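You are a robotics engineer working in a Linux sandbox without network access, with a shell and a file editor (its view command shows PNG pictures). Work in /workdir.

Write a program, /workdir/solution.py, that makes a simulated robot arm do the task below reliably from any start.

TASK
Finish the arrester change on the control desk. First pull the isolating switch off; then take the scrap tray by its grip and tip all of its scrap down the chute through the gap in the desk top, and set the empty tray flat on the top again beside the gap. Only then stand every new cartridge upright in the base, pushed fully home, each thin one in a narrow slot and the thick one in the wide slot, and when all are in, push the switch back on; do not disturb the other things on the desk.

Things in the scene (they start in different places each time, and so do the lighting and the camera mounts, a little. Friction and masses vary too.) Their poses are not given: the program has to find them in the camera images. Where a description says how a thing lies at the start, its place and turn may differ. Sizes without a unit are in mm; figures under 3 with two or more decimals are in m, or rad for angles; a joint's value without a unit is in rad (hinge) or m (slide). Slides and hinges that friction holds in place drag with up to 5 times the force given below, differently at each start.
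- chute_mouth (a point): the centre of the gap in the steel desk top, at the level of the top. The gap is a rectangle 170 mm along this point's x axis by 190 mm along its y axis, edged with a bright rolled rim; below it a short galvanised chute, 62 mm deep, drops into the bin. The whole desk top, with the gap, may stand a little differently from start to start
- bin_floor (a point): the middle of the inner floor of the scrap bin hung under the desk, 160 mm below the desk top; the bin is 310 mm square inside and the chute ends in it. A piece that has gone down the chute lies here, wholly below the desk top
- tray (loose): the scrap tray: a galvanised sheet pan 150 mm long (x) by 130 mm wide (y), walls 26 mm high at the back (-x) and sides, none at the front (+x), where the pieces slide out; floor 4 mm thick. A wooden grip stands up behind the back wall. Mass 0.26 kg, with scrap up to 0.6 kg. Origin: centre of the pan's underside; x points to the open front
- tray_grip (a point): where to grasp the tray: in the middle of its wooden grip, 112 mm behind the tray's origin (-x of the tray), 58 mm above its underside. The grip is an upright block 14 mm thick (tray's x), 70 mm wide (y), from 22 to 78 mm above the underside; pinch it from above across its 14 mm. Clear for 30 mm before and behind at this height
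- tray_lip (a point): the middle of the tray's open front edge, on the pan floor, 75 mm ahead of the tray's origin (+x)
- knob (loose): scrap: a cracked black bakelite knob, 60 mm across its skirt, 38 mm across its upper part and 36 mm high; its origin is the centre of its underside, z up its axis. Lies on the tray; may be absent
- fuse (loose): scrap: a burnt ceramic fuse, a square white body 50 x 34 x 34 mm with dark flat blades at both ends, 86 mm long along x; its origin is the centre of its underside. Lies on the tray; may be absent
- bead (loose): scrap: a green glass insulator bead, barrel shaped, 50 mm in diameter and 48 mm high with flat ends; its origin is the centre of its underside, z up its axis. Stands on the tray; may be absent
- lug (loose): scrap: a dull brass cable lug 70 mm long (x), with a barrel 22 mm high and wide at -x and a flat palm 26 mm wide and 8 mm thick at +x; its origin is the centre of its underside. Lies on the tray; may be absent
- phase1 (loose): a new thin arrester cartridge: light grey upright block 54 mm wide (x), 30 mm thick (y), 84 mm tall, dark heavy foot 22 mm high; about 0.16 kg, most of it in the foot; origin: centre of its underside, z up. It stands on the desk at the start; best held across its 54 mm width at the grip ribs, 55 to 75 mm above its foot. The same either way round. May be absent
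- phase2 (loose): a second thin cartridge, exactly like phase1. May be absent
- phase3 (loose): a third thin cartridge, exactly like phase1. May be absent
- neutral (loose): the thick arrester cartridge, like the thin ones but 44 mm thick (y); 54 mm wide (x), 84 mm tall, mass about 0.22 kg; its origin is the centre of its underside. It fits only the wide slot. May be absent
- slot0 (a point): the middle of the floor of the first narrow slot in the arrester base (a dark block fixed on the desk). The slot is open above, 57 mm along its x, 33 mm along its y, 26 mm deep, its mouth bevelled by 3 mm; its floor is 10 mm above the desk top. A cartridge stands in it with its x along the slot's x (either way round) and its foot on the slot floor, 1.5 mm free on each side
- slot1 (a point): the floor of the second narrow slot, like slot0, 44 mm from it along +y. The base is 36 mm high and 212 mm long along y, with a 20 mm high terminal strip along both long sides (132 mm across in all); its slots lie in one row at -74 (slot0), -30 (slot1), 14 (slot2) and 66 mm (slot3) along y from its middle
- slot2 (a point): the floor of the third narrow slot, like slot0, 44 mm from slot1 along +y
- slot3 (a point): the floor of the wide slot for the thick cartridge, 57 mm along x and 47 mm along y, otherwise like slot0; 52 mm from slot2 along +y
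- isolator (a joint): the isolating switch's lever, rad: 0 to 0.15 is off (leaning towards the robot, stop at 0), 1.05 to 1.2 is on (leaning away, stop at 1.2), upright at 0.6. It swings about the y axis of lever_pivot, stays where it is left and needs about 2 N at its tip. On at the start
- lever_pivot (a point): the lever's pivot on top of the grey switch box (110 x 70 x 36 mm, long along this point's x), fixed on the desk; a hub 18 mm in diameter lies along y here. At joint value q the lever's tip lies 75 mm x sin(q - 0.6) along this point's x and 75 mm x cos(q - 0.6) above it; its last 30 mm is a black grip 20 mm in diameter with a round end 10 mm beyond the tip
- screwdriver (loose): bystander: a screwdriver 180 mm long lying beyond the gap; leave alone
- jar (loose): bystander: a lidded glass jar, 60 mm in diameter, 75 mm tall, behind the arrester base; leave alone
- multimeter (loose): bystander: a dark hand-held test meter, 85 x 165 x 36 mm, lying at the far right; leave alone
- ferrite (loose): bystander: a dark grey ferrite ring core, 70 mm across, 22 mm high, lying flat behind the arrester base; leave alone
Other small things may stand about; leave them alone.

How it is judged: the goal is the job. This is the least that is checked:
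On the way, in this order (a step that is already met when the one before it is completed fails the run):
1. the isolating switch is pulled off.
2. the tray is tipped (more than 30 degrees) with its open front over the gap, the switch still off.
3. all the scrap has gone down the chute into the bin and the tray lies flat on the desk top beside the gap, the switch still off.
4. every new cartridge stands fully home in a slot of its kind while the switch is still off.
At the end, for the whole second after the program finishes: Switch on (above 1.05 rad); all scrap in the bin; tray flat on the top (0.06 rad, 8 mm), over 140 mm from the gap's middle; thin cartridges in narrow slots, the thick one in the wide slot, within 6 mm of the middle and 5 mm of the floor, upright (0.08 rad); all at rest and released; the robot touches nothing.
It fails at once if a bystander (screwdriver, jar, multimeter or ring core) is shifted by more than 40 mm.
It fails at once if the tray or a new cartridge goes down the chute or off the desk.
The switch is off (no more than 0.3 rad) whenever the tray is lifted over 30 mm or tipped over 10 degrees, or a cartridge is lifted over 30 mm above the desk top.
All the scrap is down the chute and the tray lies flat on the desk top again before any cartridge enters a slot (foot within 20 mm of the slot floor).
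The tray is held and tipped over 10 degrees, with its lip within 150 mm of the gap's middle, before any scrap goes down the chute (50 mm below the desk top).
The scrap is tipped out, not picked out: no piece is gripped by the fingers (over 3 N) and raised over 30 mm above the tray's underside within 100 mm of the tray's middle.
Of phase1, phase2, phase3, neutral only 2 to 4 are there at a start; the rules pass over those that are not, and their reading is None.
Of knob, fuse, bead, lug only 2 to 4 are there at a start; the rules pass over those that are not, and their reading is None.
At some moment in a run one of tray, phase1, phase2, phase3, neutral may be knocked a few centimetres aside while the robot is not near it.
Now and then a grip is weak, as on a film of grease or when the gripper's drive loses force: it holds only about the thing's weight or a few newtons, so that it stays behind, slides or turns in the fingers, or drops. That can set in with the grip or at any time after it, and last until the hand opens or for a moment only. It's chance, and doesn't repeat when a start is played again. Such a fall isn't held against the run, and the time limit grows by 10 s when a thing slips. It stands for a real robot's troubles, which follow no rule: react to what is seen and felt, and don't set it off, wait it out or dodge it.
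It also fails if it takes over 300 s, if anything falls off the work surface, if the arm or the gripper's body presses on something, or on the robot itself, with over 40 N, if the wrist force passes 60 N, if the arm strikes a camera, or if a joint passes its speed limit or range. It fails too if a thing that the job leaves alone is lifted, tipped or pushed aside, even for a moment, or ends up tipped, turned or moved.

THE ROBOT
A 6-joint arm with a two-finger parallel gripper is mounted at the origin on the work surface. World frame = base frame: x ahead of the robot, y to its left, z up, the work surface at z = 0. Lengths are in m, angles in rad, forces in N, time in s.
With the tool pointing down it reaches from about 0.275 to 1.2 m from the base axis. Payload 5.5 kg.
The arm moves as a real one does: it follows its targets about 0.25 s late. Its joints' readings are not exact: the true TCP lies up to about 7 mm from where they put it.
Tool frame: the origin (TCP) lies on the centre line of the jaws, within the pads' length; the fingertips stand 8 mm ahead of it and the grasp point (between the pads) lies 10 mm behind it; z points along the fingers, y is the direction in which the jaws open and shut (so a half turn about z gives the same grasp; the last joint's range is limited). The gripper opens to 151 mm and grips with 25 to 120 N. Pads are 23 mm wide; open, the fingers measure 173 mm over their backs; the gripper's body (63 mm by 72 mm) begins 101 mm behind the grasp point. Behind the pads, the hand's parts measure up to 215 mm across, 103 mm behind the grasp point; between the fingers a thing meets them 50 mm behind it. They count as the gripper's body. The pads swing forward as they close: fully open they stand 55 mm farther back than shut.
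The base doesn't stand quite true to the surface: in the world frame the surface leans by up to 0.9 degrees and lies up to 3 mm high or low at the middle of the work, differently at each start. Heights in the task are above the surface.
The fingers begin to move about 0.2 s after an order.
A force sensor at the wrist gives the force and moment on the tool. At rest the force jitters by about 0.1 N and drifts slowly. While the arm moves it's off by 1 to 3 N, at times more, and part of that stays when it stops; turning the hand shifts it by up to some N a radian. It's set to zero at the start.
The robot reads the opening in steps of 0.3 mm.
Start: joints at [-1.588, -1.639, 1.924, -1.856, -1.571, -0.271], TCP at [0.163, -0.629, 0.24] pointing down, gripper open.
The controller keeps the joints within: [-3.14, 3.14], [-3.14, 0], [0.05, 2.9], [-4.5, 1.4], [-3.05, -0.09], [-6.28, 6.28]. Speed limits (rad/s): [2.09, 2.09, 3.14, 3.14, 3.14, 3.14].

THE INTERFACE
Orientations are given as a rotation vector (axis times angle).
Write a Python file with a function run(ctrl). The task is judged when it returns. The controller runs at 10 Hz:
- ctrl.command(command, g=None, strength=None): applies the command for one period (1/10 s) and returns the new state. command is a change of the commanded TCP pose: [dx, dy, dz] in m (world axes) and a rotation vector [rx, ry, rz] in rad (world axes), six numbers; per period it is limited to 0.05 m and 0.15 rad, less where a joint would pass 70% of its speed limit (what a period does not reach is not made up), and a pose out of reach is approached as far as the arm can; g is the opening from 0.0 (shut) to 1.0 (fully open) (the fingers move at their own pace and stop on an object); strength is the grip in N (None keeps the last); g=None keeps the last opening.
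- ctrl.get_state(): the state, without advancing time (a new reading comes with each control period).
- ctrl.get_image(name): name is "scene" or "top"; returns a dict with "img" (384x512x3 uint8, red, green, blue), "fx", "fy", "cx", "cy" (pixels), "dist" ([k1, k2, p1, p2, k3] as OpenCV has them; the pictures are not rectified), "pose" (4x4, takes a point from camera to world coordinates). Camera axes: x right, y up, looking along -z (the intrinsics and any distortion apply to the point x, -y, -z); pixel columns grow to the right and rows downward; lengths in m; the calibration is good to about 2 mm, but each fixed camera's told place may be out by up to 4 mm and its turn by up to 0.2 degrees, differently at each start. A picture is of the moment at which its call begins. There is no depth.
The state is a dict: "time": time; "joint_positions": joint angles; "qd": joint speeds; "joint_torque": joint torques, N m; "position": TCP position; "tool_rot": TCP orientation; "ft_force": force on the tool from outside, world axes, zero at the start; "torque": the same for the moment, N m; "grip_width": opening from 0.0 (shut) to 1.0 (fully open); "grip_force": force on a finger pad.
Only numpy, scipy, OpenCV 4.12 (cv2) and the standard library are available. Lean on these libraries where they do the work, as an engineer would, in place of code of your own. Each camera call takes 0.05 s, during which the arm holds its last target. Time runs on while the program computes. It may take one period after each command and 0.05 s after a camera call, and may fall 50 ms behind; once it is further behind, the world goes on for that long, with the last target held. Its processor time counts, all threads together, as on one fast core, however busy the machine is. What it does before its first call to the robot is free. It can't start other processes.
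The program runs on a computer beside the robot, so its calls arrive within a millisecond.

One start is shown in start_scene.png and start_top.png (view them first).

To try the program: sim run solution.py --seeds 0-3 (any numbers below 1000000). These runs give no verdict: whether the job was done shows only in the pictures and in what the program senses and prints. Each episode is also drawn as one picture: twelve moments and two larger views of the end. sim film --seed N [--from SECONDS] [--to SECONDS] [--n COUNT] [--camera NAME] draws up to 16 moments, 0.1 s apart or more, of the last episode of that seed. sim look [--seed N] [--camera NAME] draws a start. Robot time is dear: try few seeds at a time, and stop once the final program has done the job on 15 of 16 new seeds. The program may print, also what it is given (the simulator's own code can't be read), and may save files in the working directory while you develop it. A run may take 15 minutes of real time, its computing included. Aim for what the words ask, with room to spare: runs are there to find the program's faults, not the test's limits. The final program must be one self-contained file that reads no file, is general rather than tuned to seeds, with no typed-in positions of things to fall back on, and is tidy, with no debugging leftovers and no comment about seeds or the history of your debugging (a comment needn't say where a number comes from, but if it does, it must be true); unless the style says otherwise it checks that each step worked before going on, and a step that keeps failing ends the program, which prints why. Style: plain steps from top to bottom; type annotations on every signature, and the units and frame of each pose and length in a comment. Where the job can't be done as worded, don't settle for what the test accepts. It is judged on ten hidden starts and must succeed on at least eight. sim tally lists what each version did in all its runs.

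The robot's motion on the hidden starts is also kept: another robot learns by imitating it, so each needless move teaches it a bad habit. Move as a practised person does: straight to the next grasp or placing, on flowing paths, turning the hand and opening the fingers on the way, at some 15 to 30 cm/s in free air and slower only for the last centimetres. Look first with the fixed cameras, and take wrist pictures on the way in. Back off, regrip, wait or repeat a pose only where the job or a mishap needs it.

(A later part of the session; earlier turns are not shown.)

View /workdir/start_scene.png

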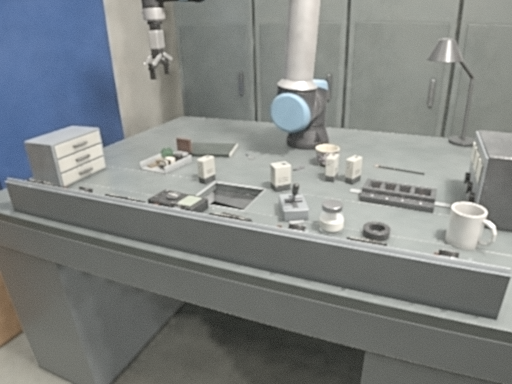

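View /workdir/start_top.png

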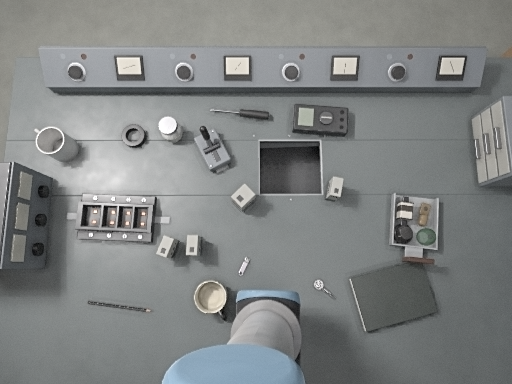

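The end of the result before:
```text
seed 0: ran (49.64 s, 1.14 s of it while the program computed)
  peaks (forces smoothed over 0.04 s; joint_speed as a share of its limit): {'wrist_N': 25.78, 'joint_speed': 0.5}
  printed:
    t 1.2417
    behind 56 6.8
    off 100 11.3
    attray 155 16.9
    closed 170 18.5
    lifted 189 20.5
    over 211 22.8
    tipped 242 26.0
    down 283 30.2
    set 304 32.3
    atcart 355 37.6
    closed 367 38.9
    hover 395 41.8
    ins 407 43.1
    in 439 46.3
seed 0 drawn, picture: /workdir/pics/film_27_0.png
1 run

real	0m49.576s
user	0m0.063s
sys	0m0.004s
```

View /workdir/pics/film_27_0.png

```bash
cd /workdir; cat > dev/show.py <<'E'
import pickle,sys,numpy as np
np.set_printoptions(precision=1,suppress=True,linewidth=220,floatmode='fixed')
d=pickle.load(open(f'/workdir/data/run{sys.argv[1]}.pkl','rb'))
for r in sys.argv[2:]:
    a,b=map(int,r.split(':'))
    for i in range(a,min(b,len(d['log']))):
        l=d['log'][i];print(i,'%.2f'%l['time'],l['m'][:3]*1e3,'e',(l['tgt']-l['m'])[:3]*1e3,'F',l['ft_force'],'T',l['torque']*100,'w %.1f f %.0f'%(l['grip_width']*151,l['grip_force']))
    print()
E
python3 dev/show.py 0 0:14 48:102 153:190 234:243 283:304 355:368 405:440; python3 -c "
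import pickle,cv2,numpy as np
d=pickle.load(open('data/run0.pkl','rb'));I=[i[2]['img'][:,:,::-1] for i in d['imgs']][2:]
print(len(I))
up=lambda i:cv2.resize(i,None,fx=1.6,fy=1.6,interpolation=cv2.INTER_CUBIC)
T=[up(i[90:290,80:440]) for i in I[0::2]];S=[up(i[50:250,90:450]) for i in I[1::2]]
for n,L in(('a',T),('b',S)):
  L+=[L[0]*0]*(15-len(L));cv2.imwrite(f'/tmp/{n}.png',np.vstack([np.hstack(L[i*3:i*3+3]) for i in range(5)]))
"
```

View /tmp/a.png

View /tmp/b.png

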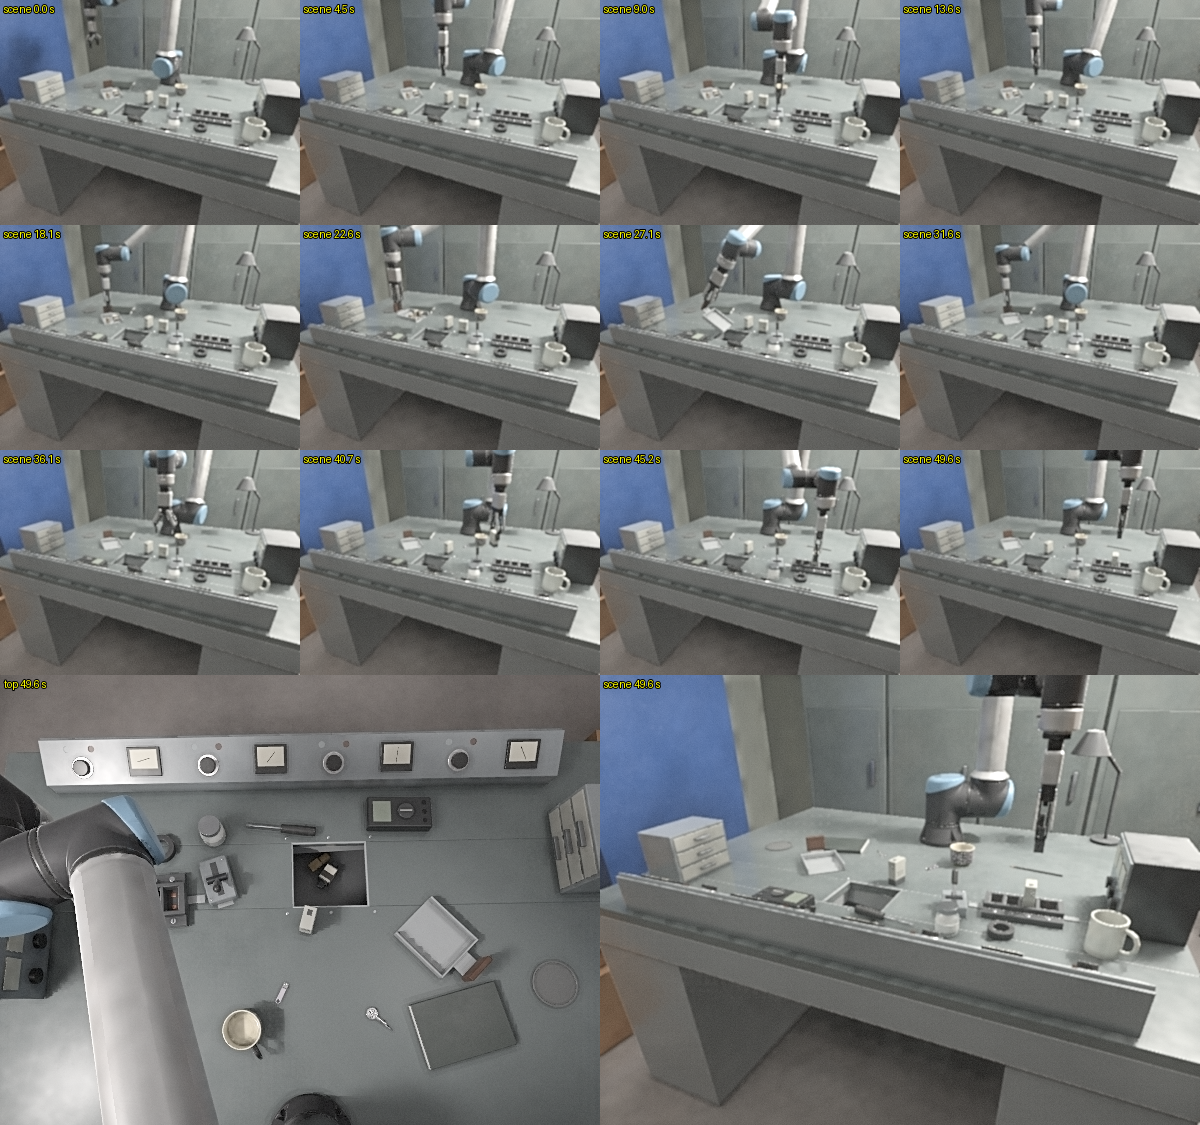

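```text
0 1.34 [ 161.3 -626.3  242.1] e [ 3.0  5.1 -0.3] F [-0.3 -0.3 -0.3] T [-5.9  2.9  0.5] w 150.9 f 0
1 1.44 [ 162.3 -624.5  242.0] e [ 8.3 13.8 -0.7] F [-0.4 -1.0 -0.2] T [-9.8  6.8 -0.3] w 150.9 f 0
2 1.54 [ 165.5 -619.3  241.8] e [14.7 24.5 -1.2] F [-1.1 -0.2 -0.2] T [-14.6  10.8   0.1] w 141.1 f 0
3 1.64 [ 171.2 -609.9  241.3] e [21.6 36.2 -1.8] F [ 0.0 -0.8  1.4] T [-15.8   9.5   0.7] w 127.1 f 0
4 1.74 [ 179.9 -595.9  240.8] e [25.7 43.3 -2.3] F [ 0.1 -0.1 -0.1] T [-10.0   5.5   0.2] w 109.8 f 0
5 1.84 [ 190.6 -578.5  240.1] e [27.6 47.1 -2.6] F [-0.1 -0.3 -0.7] T [-7.1  4.1 -0.1] w 89.7 f 0
6 1.94 [ 202.4 -559.3  239.3] e [28.5 49.0 -2.8] F [ 1.3 -0.3 -0.7] T [-3.0  1.4  0.9] w 72.6 f 0
7 2.04 [ 214.7 -539.1  238.3] e [28.9 49.9 -2.9] F [ 1.1  0.4 -0.7] T [-1.6  0.6 -0.2] w 56.7 f 0
8 2.14 [ 227.2 -518.4  237.4] e [29.0 50.3 -2.9] F [-1.3  1.2 -0.2] T [-0.7  0.8 -0.0] w 40.5 f 0
9 2.24 [ 239.9 -497.4  236.3] e [29.0 50.5 -2.9] F [ 0.2 -0.8  0.1] T [ 0.1  1.1 -0.4] w 24.6 f 0
10 2.34 [ 252.6 -476.4  235.3] e [29.0 50.6 -2.9] F [ 0.4  1.0 -0.5] T [-0.7  0.6  1.3] w 8.4 f 0
11 2.44 [ 265.3 -455.3  234.2] e [29.0 50.7 -2.9] F [-0.1  1.2 -1.4] T [ 0.1 -0.6  0.0] w 0.0 f 0
12 2.54 [ 278.0 -434.2  233.2] e [29.0 50.7 -2.8] F [-2.2 -0.2  0.2] T [ 0.1  0.2 -0.1] w 0.0 f 0
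13 2.64 [ 290.7 -413.2  232.1] e [28.9 50.8 -2.8] F [ 0.0 -0.2 -0.4] T [-0.4 -1.7  0.1] w -0.0 f 0

48 6.14 [680.9 239.0 140.8] e [  0.2   0.8 -30.0] F [-0.8  0.5  0.1] T [ 1.2 -6.0  0.1] w -0.0 f 0
49 6.24 [681.2 239.4 128.0] e [ -0.1   0.3 -24.5] F [-1.0 -0.2 -0.3] T [-0.2 -4.2 -0.0] w 0.0 f 0
50 6.34 [681.1 239.6 117.2] e [ -0.0   0.2 -17.2] F [-0.6 -0.0 -0.2] T [ 0.8 -4.5  0.4] w 0.0 f 0
51 6.44 [681.0 239.7 109.4] e [ 0.1  0.1 -9.4] F [-0.6  0.2 -1.1] T [-0.3 -4.6  0.0] w 0.0 f 0
52 6.54 [681.0 239.7 104.6] e [ 0.1  0.1 -4.6] F [-0.7 -0.4 -0.4] T [-1.2 -4.7 -0.1] w 0.0 f 0
53 6.64 [681.0 239.7 102.2] e [ 0.1  0.0 -2.2] F [-0.1  0.1 -0.1] T [ 0.3 -3.5  0.8] w 0.0 f 0
54 6.74 [681.0 239.7 101.1] e [ 0.0  0.0 -1.1] F [-0.3  0.4 -0.1] T [ 0.2 -4.1 -0.2] w 0.0 f 0
55 6.84 [681.0 239.7 100.5] e [ 0.0  0.0 -0.5] F [-0.3  0.4 -0.2] T [ 0.8 -2.7 -0.2] w 0.0 f 0
56 7.04 [681.0 239.7 100.1] e [-1.1 -0.3 -0.1] F [-0.3  0.5 -0.1] T [ 1.8 -5.0  0.9] w 0.0 f 0
57 7.14 [680.6 239.6 100.1] e [-3.1 -0.9 -0.1] F [-0.3  0.7  0.3] T [ 1.7 -5.8  1.3] w -0.0 f 0
58 7.24 [679.4 239.3 100.0] e [-5.6 -1.6 -0.0] F [ 0.3  0.8 -0.6] T [ 2.1 -7.5  1.1] w -0.0 f 0
59 7.34 [677.3 238.6 100.0] e [-8.2 -2.3 -0.0] F [ 0.7 -0.2 -0.2] T [ 0.8 -8.1 -0.0] w 0.0 f 0
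60 7.44 [674.1 237.7 100.0] e [-9.8 -2.8 -0.0] F [-0.1  0.6 -0.6] T [-0.3 -7.1 -0.5] w -0.0 f 0
61 7.54 [670.1 236.6 100.0] e [-10.7  -3.1  -0.0] F [ 0.5  0.9 -0.4] T [ 0.1 -7.0 -0.4] w -0.0 f 0
62 7.64 [665.7 235.3 100.0] e [-11.1  -3.2  -0.0] F [-0.0  0.2 -0.5] T [ 1.4 -6.4  0.7] w -0.0 f 0
63 7.74 [661.1 234.0 100.0] e [-11.3  -3.2  -0.0] F [-0.1  0.8 -0.3] T [ 1.0 -5.6  1.3] w -0.0 f 0
64 7.84 [656.4 232.6 100.1] e [-11.4  -3.3  -0.1] F [0.4 0.4 0.1] T [-0.8 -5.3  0.6] w 0.0 f 0
65 7.94 [651.9 231.3 100.2] e [-11.6  -3.3  -0.2] F [6.1 2.5 3.6] T [  79.5 -243.6   -3.5] w -0.0 f 3
66 8.04 [648.8 230.3 101.5] e [-13.3  -3.7  -1.5] F [10.6  5.6 12.4] T [ 197.9 -393.9   -7.8] w -0.0 f 6
67 8.14 [644.1 228.8 101.7] e [-13.4  -3.6  -1.7] F [7.0 2.2 7.8] T [  86.1 -284.1   -3.0] w -0.0 f 4
68 8.24 [638.8 227.3 101.4] e [-13.0  -3.5  -1.4] F [6.2 1.7 6.7] T [  62.1 -235.0   -2.4] w -0.0 f 3
69 8.34 [633.8 225.9 101.2] e [-12.8  -3.4  -1.2] F [5.0 0.9 6.5] T [  51.3 -201.9   -2.2] w -0.0 f 3
70 8.44 [628.8 224.5 101.0] e [-12.6  -3.4  -1.0] F [4.1 1.0 4.8] T [  44.4 -178.7   -1.0] w -0.0 f 2
71 8.54 [623.9 223.1 100.9] e [-12.5  -3.4  -0.9] F [4.5 1.4 4.0] T [  40.8 -163.4   -1.5] w -0.0 f 2
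72 8.64 [619.1 221.7 100.9] e [-12.5  -3.4  -0.9] F [5.2 0.5 5.2] T [  57.4 -211.6   -2.1] w -0.0 f 3
73 8.74 [614.6 220.4 101.1] e [-11.8  -3.2  -1.1] F [5.9 1.7 6.7] T [  59.1 -204.8   -2.8] w -0.0 f 3
74 8.84 [610.2 219.0 101.2] e [-10.3  -2.7  -1.2] F [4.3 1.5 6.4] T [  45.5 -182.7   -1.5] w -0.0 f 3
75 8.94 [606.2 217.9 101.1] e [-8.2 -2.1 -1.1] F [3.4 0.4 5.1] T [  28.4 -167.9   -1.2] w -0.0 f 3
76 9.04 [602.9 217.0 100.9] e [-5.9 -1.5 -0.9] F [ 3.7 -0.0  3.1] T [  13.6 -171.7   -0.8] w -0.0 f 3
77 9.14 [600.4 216.3 100.6] e [-4.4 -1.0 -0.6] F [4.7 0.2 0.6] T [   7.5 -189.9   -0.7] w -0.0 f 2
78 9.24 [598.7 215.8 100.5] e [-3.6 -0.9 -0.5] F [ 4.5  0.8 -0.2] T [  25.3 -194.0   -1.1] w -0.0 f 2
79 9.34 [597.3 215.4 100.4] e [-3.2 -0.8 -0.4] F [ 5.4  0.9 -1.9] T [  23.9 -212.8   -1.1] w -0.0 f 2
80 9.44 [596.2 215.1 100.3] e [-3.0 -0.7 -0.3] F [ 4.8  1.2 -1.5] T [  36.0 -209.9   -1.2] w -0.0 f 2
81 9.54 [595.1 214.9 100.4] e [-2.9 -0.8 -0.4] F [ 5.3  1.1 -2.3] T [  41.3 -209.8   -1.9] w -0.0 f 2
82 9.64 [594.2 214.6 100.4] e [-2.9 -0.7 -0.4] F [ 5.4  0.8 -1.5] T [  45.8 -207.1   -2.3] w -0.0 f 2
83 9.74 [593.2 214.3 100.4] e [-2.9 -0.8 -0.4] F [ 4.8  1.0 -1.6] T [  48.4 -205.2   -2.6] w -0.0 f 2
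84 9.84 [592.2 214.0 100.3] e [-2.9 -0.7 -0.3] F [ 5.0  1.2 -1.2] T [  51.6 -205.4   -2.6] w -0.0 f 2
85 9.94 [591.2 213.8 100.4] e [-2.9 -0.8 -0.4] F [ 4.8  1.4 -1.3] T [  51.2 -204.5   -2.4] w -0.0 f 2
86 10.04 [590.3 213.4 100.4] e [-2.9 -0.7 -0.4] F [ 4.6  1.5 -1.3] T [  52.7 -202.0   -3.0] w -0.0 f 2
87 10.14 [589.3 213.2 100.4] e [-2.9 -0.7 -0.4] F [ 5.0  1.8 -1.3] T [  53.8 -202.0   -2.3] w -0.0 f 2
88 10.24 [588.4 212.9 100.4] e [-2.9 -0.8 -0.4] F [ 4.6  1.7 -0.9] T [  53.8 -200.2   -2.4] w -0.0 f 2
89 10.34 [587.4 212.7 100.4] e [-2.9 -0.8 -0.4] F [ 4.9  1.2 -1.1] T [  52.7 -198.7   -2.9] w -0.0 f 2
90 10.44 [586.5 212.4 100.4] e [-2.9 -0.8 -0.4] F [ 5.5  2.1 -1.2] T [  64.2 -232.4   -2.5] w -0.0 f 2
91 10.54 [585.9 212.2 100.6] e [-3.3 -0.9 -0.6] F [ 9.9  3.3 -1.8] T [ 123.8 -390.3   -4.5] w -0.0 f 4
92 10.64 [585.4 212.0 100.9] e [-3.8 -1.0 -0.9] F [13.4  4.2 -2.5] T [ 175.1 -535.1   -6.6] w 0.0 f 5
93 10.74 [584.9 211.8 101.2] e [-4.3 -1.1 -1.2] F [17.0  5.7 -2.9] T [ 227.1 -679.2   -8.1] w 0.0 f 6
94 10.84 [584.5 211.6 101.5] e [-4.7 -1.1 -1.5] F [20.4  7.1 -3.8] T [ 278.4 -825.1  -10.0] w 0.0 f 8
95 10.94 [584.1 211.5 101.8] e [ 0.3  0.1 -0.3] F [22.3  7.8 -4.2] T [ 305.2 -901.4  -11.8] w 0.0 f 9
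96 11.04 [584.4 211.6 102.1] e [ 0.1  0.0 -0.6] F [16.4  6.4 -3.2] T [ 247.3 -661.2   -9.6] w 0.0 f 6
97 11.14 [584.8 211.7 102.1] e [-0.3 -0.1 -0.6] F [10.8  4.9 -2.0] T [ 192.4 -457.4   -7.6] w 0.0 f 5
98 11.24 [585.0 211.8 102.1] e [-0.6 -0.2 -0.6] F [ 8.2  4.1 -1.4] T [ 153.5 -339.9   -6.2] w -0.0 f 4
99 11.34 [585.1 211.8 102.1] e [-0.7 -0.2 -0.6] F [ 6.6  3.6 -1.0] T [ 133.5 -280.9   -5.7] w -0.0 f 3
100 11.54 [585.2 211.9 102.2] e [0.2 0.0 5.4] F [ 5.5  2.6 -2.1] T [ 103.4 -237.5   -3.6] w -0.0 f 2
101 11.64 [585.0 211.8 104.0] e [ 2.3  0.7 16.0] F [-0.5 -0.3 -0.1] T [-1.0 -3.5 -0.3] w -0.0 f 0

153 16.84 [ 362.2 -390.9   48.7] e [ 0.0 -0.0 -0.7] F [-0.2  0.3 -0.4] T [-2.1 -1.6  1.0] w 52.8 f 0
154 16.94 [ 362.2 -390.9   48.3] e [ 0.0 -0.0 -0.3] F [-0.4 -0.0 -0.3] T [-2.7 -2.2 -0.1] w 52.8 f 0
155 17.14 [ 362.2 -390.9   48.1] e [ 0.0  0.0 -0.1] F [-0.3  0.2 -0.0] T [-3.3 -2.7 -0.8] w 52.8 f 0
156 17.24 [ 362.2 -390.9   48.0] e [ 0.0 -0.0 -0.0] F [-0.3  0.1 -0.1] T [-3.5 -3.2 -0.1] w 52.8 f 0
157 17.34 [ 362.2 -390.9   48.0] e [ 0.0 -0.0 -0.0] F [-0.3  0.0 -0.2] T [-2.5 -2.6 -0.1] w 38.6 f 0
158 17.44 [ 362.2 -390.9   48.0] e [ 0.0  0.0 -0.0] F [-0.4 -0.0 -0.2] T [-3.7 -2.1  0.1] w 22.6 f 0
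159 17.54 [ 362.4 -391.4   48.4] e [-0.1  0.5 -0.4] F [-0.5  2.2  8.7] T [96.7  6.7  9.1] w 11.5 f 80
160 17.64 [ 362.4 -391.3   48.5] e [-0.2  0.4 -0.5] F [-1.4  1.7  8.2] T [77.3 30.0  9.7] w 11.5 f 79
161 17.74 [ 362.5 -391.3   48.5] e [-0.2  0.4 -0.5] F [-1.6  1.6  8.1] T [75.9 29.9  9.6] w 11.5 f 79
162 17.84 [ 362.4 -391.3   48.5] e [-0.2  0.4 -0.5] F [-1.5  1.7  8.1] T [76.0 29.7 10.8] w 11.5 f 79
163 17.94 [ 362.4 -391.3   48.5] e [-0.2  0.4 -0.5] F [-1.5  1.6  8.1] T [75.1 30.0 10.0] w 11.5 f 79
164 18.04 [ 362.4 -391.3   48.5] e [-0.2  0.4 -0.5] F [-1.5  1.7  8.1] T [76.1 30.2 10.0] w 11.5 f 79
165 18.14 [ 362.4 -391.3   48.5] e [-0.2  0.4 -0.5] F [-1.5  1.6  8.3] T [76.3 29.7  9.5] w 11.5 f 79
166 18.24 [ 362.5 -391.3   48.5] e [-0.2  0.4 -0.5] F [-1.5  1.6  8.0] T [76.1 29.6  9.4] w 11.5 f 79
167 18.34 [ 362.5 -391.3   48.5] e [-0.2  0.4 -0.5] F [-1.5  1.6  8.1] T [75.7 29.5  9.9] w 11.5 f 79
168 18.44 [ 362.4 -391.3   48.5] e [-0.2  0.4 -0.5] F [-1.4  1.7  8.1] T [74.9 29.7  9.6] w 11.5 f 79
169 18.54 [ 362.5 -391.3   48.5] e [-0.2  0.5 -0.5] F [-1.5  1.7  8.1] T [75.5 29.6  9.4] w 11.5 f 79
170 18.74 [ 362.5 -391.3   48.5] e [-0.2  0.4  1.8] F [-0.0  1.1  5.9] T [ 53.2 -23.1   8.7] w 11.5 f 79
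171 18.84 [ 362.2 -390.9   48.9] e [ 0.0 -0.0  6.0] F [-0.5  0.3 -3.3] T [-12.8  -9.8  -5.7] w 11.2 f 80
172 18.94 [ 362.1 -390.6   50.9] e [ 0.2 -0.3 11.0] F [-0.0  0.0 -4.9] T [-36.8  31.9  -0.4] w 11.2 f 80
173 19.04 [ 362.0 -390.5   55.0] e [ 0.2 -0.3 16.2] F [-0.6 -0.4 -4.5] T [-32.5  25.1   1.4] w 11.2 f 80
174 19.14 [ 362.1 -390.6   61.1] e [ 0.2 -0.3 19.3] F [-0.8 -0.2 -4.2] T [-30.0  25.9   1.4] w 11.2 f 80
175 19.24 [ 362.1 -390.7   68.7] e [ 0.2 -0.2 21.0] F [-1.6  0.5 -4.0] T [-31.2  26.4  -0.4] w 11.2 f 80
176 19.34 [ 362.1 -390.8   77.2] e [ 0.1 -0.1 21.8] F [-0.8 -0.5 -5.7] T [-31.8  27.4   1.2] w 11.2 f 80
177 19.44 [ 362.1 -390.8   86.1] e [ 0.1 -0.1 22.2] F [-0.6  0.6 -4.6] T [-31.6  25.4  -1.3] w 11.2 f 80
178 19.54 [ 362.1 -390.8   95.2] e [ 0.1 -0.1 22.3] F [-0.2  0.0 -3.7] T [-30.1  23.9   0.8] w 11.2 f 80
179 19.64 [ 362.1 -390.9  104.4] e [ 0.1 -0.0 22.4] F [-0.6  1.0 -4.0] T [-30.1  25.9   0.5] w 11.2 f 80
180 19.74 [ 362.2 -390.8  113.6] e [ 0.1 -0.0 22.5] F [-1.1  0.1 -4.0] T [-31.6  25.5   1.3] w 11.2 f 80
181 19.84 [ 362.2 -390.9  122.8] e [ 0.1 -0.0 20.2] F [-1.3 -0.5 -4.8] T [-29.7  26.6   0.4] w 11.2 f 80
182 19.94 [ 362.2 -390.9  131.3] e [ 0.1 -0.0 16.4] F [-0.8 -0.3 -3.9] T [-31.9  24.6   0.5] w 11.2 f 80
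183 20.04 [ 362.2 -390.9  138.3] e [ 0.1  0.0 11.7] F [-0.9  0.1 -3.6] T [-29.2  26.0   0.5] w 11.2 f 80
184 20.14 [ 362.2 -390.9  143.5] e [ 0.1 -0.0  6.5] F [-0.2 -0.3 -3.6] T [-29.3  24.5   0.6] w 11.2 f 80
185 20.24 [ 362.1 -390.8  146.6] e [ 0.1 -0.1  3.4] F [-0.8 -0.1 -3.9] T [-30.7  26.5   0.7] w 11.2 f 80
186 20.34 [ 362.1 -390.8  148.2] e [ 0.1 -0.1  1.8] F [-0.3 -0.2 -4.0] T [-32.6  24.8  -0.1] w 11.2 f 80
187 20.44 [ 362.1 -390.7  149.0] e [ 0.2 -0.2  1.0] F [-0.2  0.1 -3.9] T [-30.7  25.0   1.8] w 11.2 f 80
188 20.54 [ 362.1 -390.7  149.3] e [ 0.2 -0.2  0.7] F [-0.1 -0.1 -4.0] T [-30.9  26.0  -0.1] w 11.2 f 80
189 20.74 [ 362.2 -390.6  149.6] e [3.6 1.0 0.3] F [-0.7 -0.2 -4.5] T [-35.6  29.8  -1.1] w 11.2 f 80

234 25.34 [ 615.1 -194.3  200.5] e [ 0.5 12.7  0.8] F [-1.9 -0.5 -2.4] T [311.7  -1.2  -1.5] w 11.2 f 81
235 25.44 [ 615.1 -189.0  200.6] e [ 0.5 10.4  0.6] F [-0.9  0.2 -3.0] T [322.7  -1.8  -2.8] w 11.2 f 81
236 25.54 [ 615.2 -184.5  200.6] e [0.4 7.3 0.5] F [-0.5 -0.3 -2.9] T [330.0  -0.3  -2.8] w 11.2 f 81
237 25.64 [ 615.2 -181.1  200.6] e [0.4 4.0 0.5] F [-1.0  0.1 -2.8] T [335.6  -1.0  -2.2] w 11.2 f 81
238 25.74 [ 615.3 -179.1  200.6] e [0.3 2.0 0.5] F [-1.0  0.2 -1.8] T [336.3  -0.6  -2.1] w 11.2 f 81
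239 25.84 [ 615.4 -178.0  200.7] e [0.2 0.9 0.4] F [-0.8 -0.3 -2.1] T [334.2  -0.4  -2.4] w 11.2 f 81
240 25.94 [ 615.4 -177.5  200.8] e [0.2 0.4 0.4] F [-0.7 -0.4 -2.3] T [333.3  -0.5  -2.2] w 11.2 f 81
241 26.04 [ 615.4 -177.3  200.8] e [0.2 0.2 0.3] F [-0.8 -0.6 -1.9] T [332.5  -1.1  -1.2] w 11.2 f 81
242 26.24 [ 615.4 -177.2  200.7] e [ 0.2 -2.3 -0.5] F [-1.0 -0.2 -2.1] T [337.0  -1.1  -2.2] w 11.2 f 81

283 30.34 [ 362.1 -390.7   62.0] e [ 0.1 -0.2 -0.3] F [-0.2  0.2 -2.1] T [-15.6   9.6   0.3] w 11.2 f 81
284 30.44 [ 362.1 -390.7   61.8] e [ 0.1 -0.1 -0.9] F [-0.0  0.0 -2.0] T [-16.0   9.2  -0.0] w 11.2 f 81
285 30.54 [ 362.1 -390.8   61.4] e [ 0.1 -0.1 -1.6] F [-0.1  0.1 -1.8] T [-15.0   8.9   1.0] w 11.2 f 81
286 30.64 [ 362.1 -390.7   60.7] e [ 0.1 -0.1 -2.4] F [-0.4  0.1 -2.0] T [-14.6   9.5   1.6] w 11.2 f 81
287 30.74 [ 362.1 -390.8   59.7] e [ 0.1 -0.1 -2.8] F [-0.7  0.7 -1.8] T [-14.2   9.9  -0.3] w 11.2 f 81
288 30.84 [ 362.1 -390.8   58.5] e [ 0.1 -0.1 -3.1] F [-0.1  0.3 -1.8] T [-15.3   8.7  -0.2] w 11.2 f 81
289 30.94 [ 362.2 -390.7   57.2] e [ 0.1 -0.1 -3.2] F [-0.7 -0.3 -1.2] T [-15.2  10.2   0.6] w 11.2 f 81
290 31.04 [ 362.1 -390.7   55.8] e [ 0.1 -0.1 -3.3] F [-0.3 -0.0 -2.2] T [-16.0  10.2   0.1] w 11.2 f 81
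291 31.14 [ 362.1 -390.7   54.4] e [ 0.1 -0.2 -3.3] F [-0.4  0.2 -1.7] T [-15.7   9.1   0.2] w 11.2 f 81
292 31.24 [ 362.1 -390.8   53.0] e [ 0.1 -0.1 -3.3] F [ 0.0  0.4 -2.4] T [-15.0   9.5   1.0] w 11.2 f 81
293 31.34 [ 362.1 -390.8   51.5] e [ 0.1 -0.1 -3.3] F [-0.4 -0.0 -2.0] T [-14.7   8.4  -0.2] w 11.2 f 81
294 31.44 [ 362.1 -390.7   50.1] e [ 0.1 -0.1 -3.3] F [-0.6 -0.1 -1.1] T [-10.8   3.7   0.7] w 11.2 f 81
295 31.54 [ 362.2 -390.9   48.7] e [ 0.1 -0.0 -3.4] F [-4.0  0.8  9.2] T [ 24.8 102.0   4.2] w 11.2 f 83
296 31.64 [ 362.5 -391.7   48.2] e [-0.3  0.8  0.5] F [-4.3  2.9 20.1] T [149.4  89.0  21.5] w 11.2 f 85
297 31.74 [ 362.7 -391.8   48.4] e [-0.5  0.9  0.3] F [-0.2  1.6 12.1] T [ 79.5 -42.2  12.2] w 11.2 f 83
298 31.84 [ 362.2 -391.0   48.1] e [-0.0  0.1  0.6] F [-0.4  0.3  0.0] T [-0.6 -1.9  0.6] w 25.4 f 0
299 31.94 [ 362.2 -390.9   48.3] e [0.0 0.0 0.4] F [-0.3  0.1  0.2] T [-2.3 -2.6  0.2] w 41.6 f 0
300 32.04 [ 362.2 -390.9   48.5] e [-0.0  0.0  0.2] F [-0.1  0.3  0.1] T [-2.3 -3.1  0.6] w 52.8 f 0
301 32.14 [ 362.2 -390.9   48.6] e [-0.0  0.0  0.1] F [-0.3  0.1  0.3] T [-2.8 -3.4  0.9] w 52.8 f 0
302 32.24 [ 362.2 -390.9   48.7] e [0.0 0.0 0.0] F [-0.2  0.2  0.1] T [-2.4 -2.5  0.3] w 52.8 f 0
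303 32.34 [ 362.2 -390.9   48.7] e [0.0 0.0 0.0] F [-0.2  0.1  0.1] T [-2.0 -2.3 -0.2] w 52.8 f 0

355 37.84 [511.7 104.4  51.1] e [ 0.0  0.0 -0.1] F [-0.6 -0.5  0.4] T [-2.8 -3.0  0.2] w 78.5 f 0
356 37.94 [511.7 104.4  51.1] e [ 0.0  0.0 -0.1] F [-0.7 -0.5  0.4] T [-3.0 -1.9  1.3] w 78.5 f 0
357 38.04 [511.7 104.4  51.0] e [ 0.0  0.0 -0.0] F [-0.7 -0.4  0.0] T [-3.2 -3.0  0.0] w 64.3 f 0
358 38.14 [512.1 104.3  51.4] e [-0.4  0.0 -0.4] F [-0.3 -1.0 -0.9] T [-15.1 -19.9   0.8] w 53.4 f 43
359 38.24 [512.0 104.3  51.3] e [-0.3  0.1 -0.3] F [ 0.0 -0.7  3.1] T [ -1.5 -19.2   0.2] w 53.4 f 43
360 38.34 [512.0 104.3  51.3] e [-0.3  0.1 -0.3] F [ 0.0 -0.7  3.2] T [ -1.6 -19.2  -0.2] w 53.4 f 43
361 38.44 [512.0 104.3  51.3] e [-0.3  0.0 -0.3] F [ 0.1 -0.6  3.1] T [ -1.1 -18.3  -0.3] w 53.4 f 43
362 38.54 [512.0 104.3  51.3] e [-0.3  0.1 -0.3] F [ 0.1 -0.7  3.0] T [ -1.3 -17.9  -0.4] w 53.4 f 43
363 38.64 [512.0 104.3  51.3] e [-0.3  0.0 -0.3] F [ 0.0 -0.6  3.1] T [ -1.2 -18.1  -0.1] w 53.4 f 43
364 38.74 [512.0 104.3  51.3] e [-0.3  0.0 -0.3] F [-0.1 -0.6  3.1] T [ -0.8 -18.2   0.1] w 53.4 f 43
365 38.84 [512.0 104.3  51.3] e [-0.3  0.0 -0.3] F [-0.1 -0.6  3.1] T [ -1.0 -18.0  -0.3] w 53.4 f 43
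366 38.94 [512.0 104.3  51.3] e [-0.3  0.0 -0.3] F [ 0.2 -0.5  3.0] T [ -1.4 -17.3   0.6] w 53.4 f 43
367 39.14 [511.9 104.3  51.4] e [-0.2  0.0  5.6] F [-0.5 -0.6 -2.1] T [-3.7 -5.6  0.0] w 53.4 f 43

405 43.04 [546.1 416.1  97.4] e [ 0.2  0.1 -0.4] F [-0.1  0.4 -1.7] T [ 0.2 -5.6  0.5] w 53.4 f 43
406 43.14 [546.1 416.1  97.1] e [ 0.2  0.1 -0.1] F [-0.0  0.3 -1.7] T [ 0.5 -5.9  0.5] w 53.4 f 43
407 43.24 [546.2 416.1  97.0] e [ 0.2  0.1 -0.3] F [-0.2  0.2 -1.6] T [ 1.0 -5.8  0.2] w 53.4 f 43
408 43.34 [546.2 416.1  96.8] e [ 0.1  0.1 -0.9] F [-0.2  0.2 -1.6] T [ 0.7 -6.1  0.3] w 53.4 f 43
409 43.44 [546.2 416.1  96.4] e [ 0.1  0.1 -1.6] F [-0.1  0.2 -1.7] T [ 0.6 -5.4 -0.8] w 53.4 f 43
410 43.54 [546.2 416.1  95.7] e [ 0.1  0.1 -2.4] F [-0.2  0.3 -1.7] T [ 0.9 -5.5 -0.1] w 53.4 f 43
411 43.64 [546.2 416.1  94.7] e [ 0.1  0.1 -2.9] F [ 0.1  0.0 -1.5] T [ 0.5 -5.4  0.1] w 53.4 f 43
412 43.74 [546.2 416.1  93.4] e [ 0.2  0.1 -3.1] F [-0.5  0.4 -1.5] T [ 1.5 -4.3 -0.1] w 53.4 f 43
413 43.84 [546.2 416.1  92.1] e [ 0.1  0.1 -3.3] F [-0.4  0.1 -1.6] T [ 0.9 -5.1  0.2] w 53.4 f 43
414 43.94 [546.2 416.1  90.7] e [ 0.2  0.1 -3.3] F [-0.0  0.1 -1.7] T [-0.5 -6.0  0.4] w 53.4 f 43
415 44.04 [546.2 416.1  89.2] e [ 0.2  0.1 -3.4] F [ 0.0 -0.4 -1.4] T [-1.2 -6.2 -0.8] w 53.4 f 43
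416 44.14 [546.2 416.1  87.8] e [ 0.2  0.0 -3.4] F [-0.2  0.4 -0.8] T [ 1.1 -2.1  0.3] w 53.4 f 43
417 44.24 [546.2 416.2  86.3] e [ 0.1 -0.0 -3.4] F [ 0.4  1.0 -1.7] T [38.7 -2.9  1.3] w 53.4 f 43
418 44.34 [546.2 416.2  84.8] e [ 0.1 -0.0 -3.4] F [-0.9  1.0 -2.1] T [39.1 -0.9  2.3] w 53.4 f 43
419 44.44 [546.2 416.2  83.3] e [ 0.2 -0.0 -3.4] F [-0.5  1.9 -1.9] T [38.5 -1.6  1.1] w 53.4 f 43
420 44.54 [546.2 416.2  81.9] e [ 0.1 -0.0 -3.4] F [ 0.0  1.0 -1.8] T [38.0 -2.5  1.4] w 53.4 f 43
421 44.64 [546.2 416.2  80.4] e [ 0.1 -0.0 -3.5] F [-0.0  0.4 -1.6] T [37.6 -2.5  1.4] w 53.4 f 43
422 44.74 [546.2 416.2  78.9] e [ 0.1 -0.0 -3.4] F [-0.5  0.9 -2.1] T [38.1 -2.1  1.4] w 53.4 f 43
423 44.84 [546.2 416.2  77.4] e [ 0.1 -0.0 -3.4] F [-0.4  1.3 -1.9] T [38.1 -2.6  1.2] w 53.4 f 43
424 44.94 [546.2 416.2  75.9] e [ 0.1 -0.0 -3.4] F [ 0.3  1.0 -2.2] T [37.4 -5.8  2.2] w 53.4 f 43
425 45.04 [546.2 416.2  74.4] e [ 0.1 -0.0 -3.4] F [ 0.4  0.8 -1.4] T [36.3 -9.3  2.3] w 53.4 f 43
426 45.14 [546.2 416.2  73.0] e [ 0.1 -0.0 -3.4] F [-0.2  0.4 -1.5] T [ 35.5 -12.0   1.4] w 53.4 f 43
427 45.24 [546.2 416.2  71.5] e [ 0.1 -0.1 -3.5] F [-0.0  0.3 -1.5] T [ 35.9 -16.3   2.0] w 53.4 f 43
428 45.34 [546.3 416.2  70.0] e [ 0.1 -0.0 -3.5] F [ 0.3  1.2 -1.8] T [ 37.1 -19.2   2.5] w 53.4 f 43
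429 45.44 [546.3 416.2  68.5] e [ 0.1 -0.0 -3.5] F [ 0.1  0.6 -1.9] T [ 35.2 -23.2   1.3] w 53.4 f 43
430 45.54 [546.3 416.2  67.1] e [ 0.1 -0.0 -3.5] F [ 0.3  0.3 -2.0] T [ 35.9 -26.2   2.0] w 53.4 f 43
431 45.64 [546.3 416.2  65.6] e [ 0.0 -0.0 -3.5] F [ 0.4  1.1 -1.8] T [ 35.1 -30.7   2.5] w 53.4 f 43
432 45.74 [546.3 416.2  64.1] e [ 0.0 -0.0 -3.5] F [ 0.4  1.2 -1.5] T [ 35.2 -34.3   3.3] w 53.4 f 43
433 45.84 [546.4 416.2  62.6] e [-0.0 -0.0 -3.5] F [ 0.6  0.9 -1.3] T [ 35.8 -38.3   2.0] w 53.4 f 43
434 45.94 [546.8 416.4  61.7] e [-0.5 -0.2 -4.1] F [-3.2 -1.2 16.4] T [-44.1 106.4   2.1] w 53.4 f 44
435 46.04 [547.7 416.8  61.5] e [-0.9 -0.4  0.2] F [-4.8 -2.2 26.4] T [-66.4 164.7   1.9] w 53.4 f 45
436 46.14 [547.9 416.8  61.7] e [-1.0 -0.5  0.0] F [-0.2  0.2 13.4] T [ 13.3 -28.0  -0.2] w 53.4 f 44
437 46.24 [547.7 416.7  61.8] e [-0.9 -0.4 -0.1] F [1.3 0.7 6.5] T [ 40.2 -82.4   0.0] w 53.4 f 43
438 46.34 [547.4 416.6  61.9] e [-0.6 -0.3 -0.2] F [0.7 0.7 3.7] T [ 28.3 -60.3  -0.5] w 53.4 f 43
439 46.54 [547.2 416.5  62.0] e [-0.3 -0.2 -0.2] F [0.4 0.6 2.2] T [ 20.0 -43.5  -0.8] w 53.4 f 43

28
```

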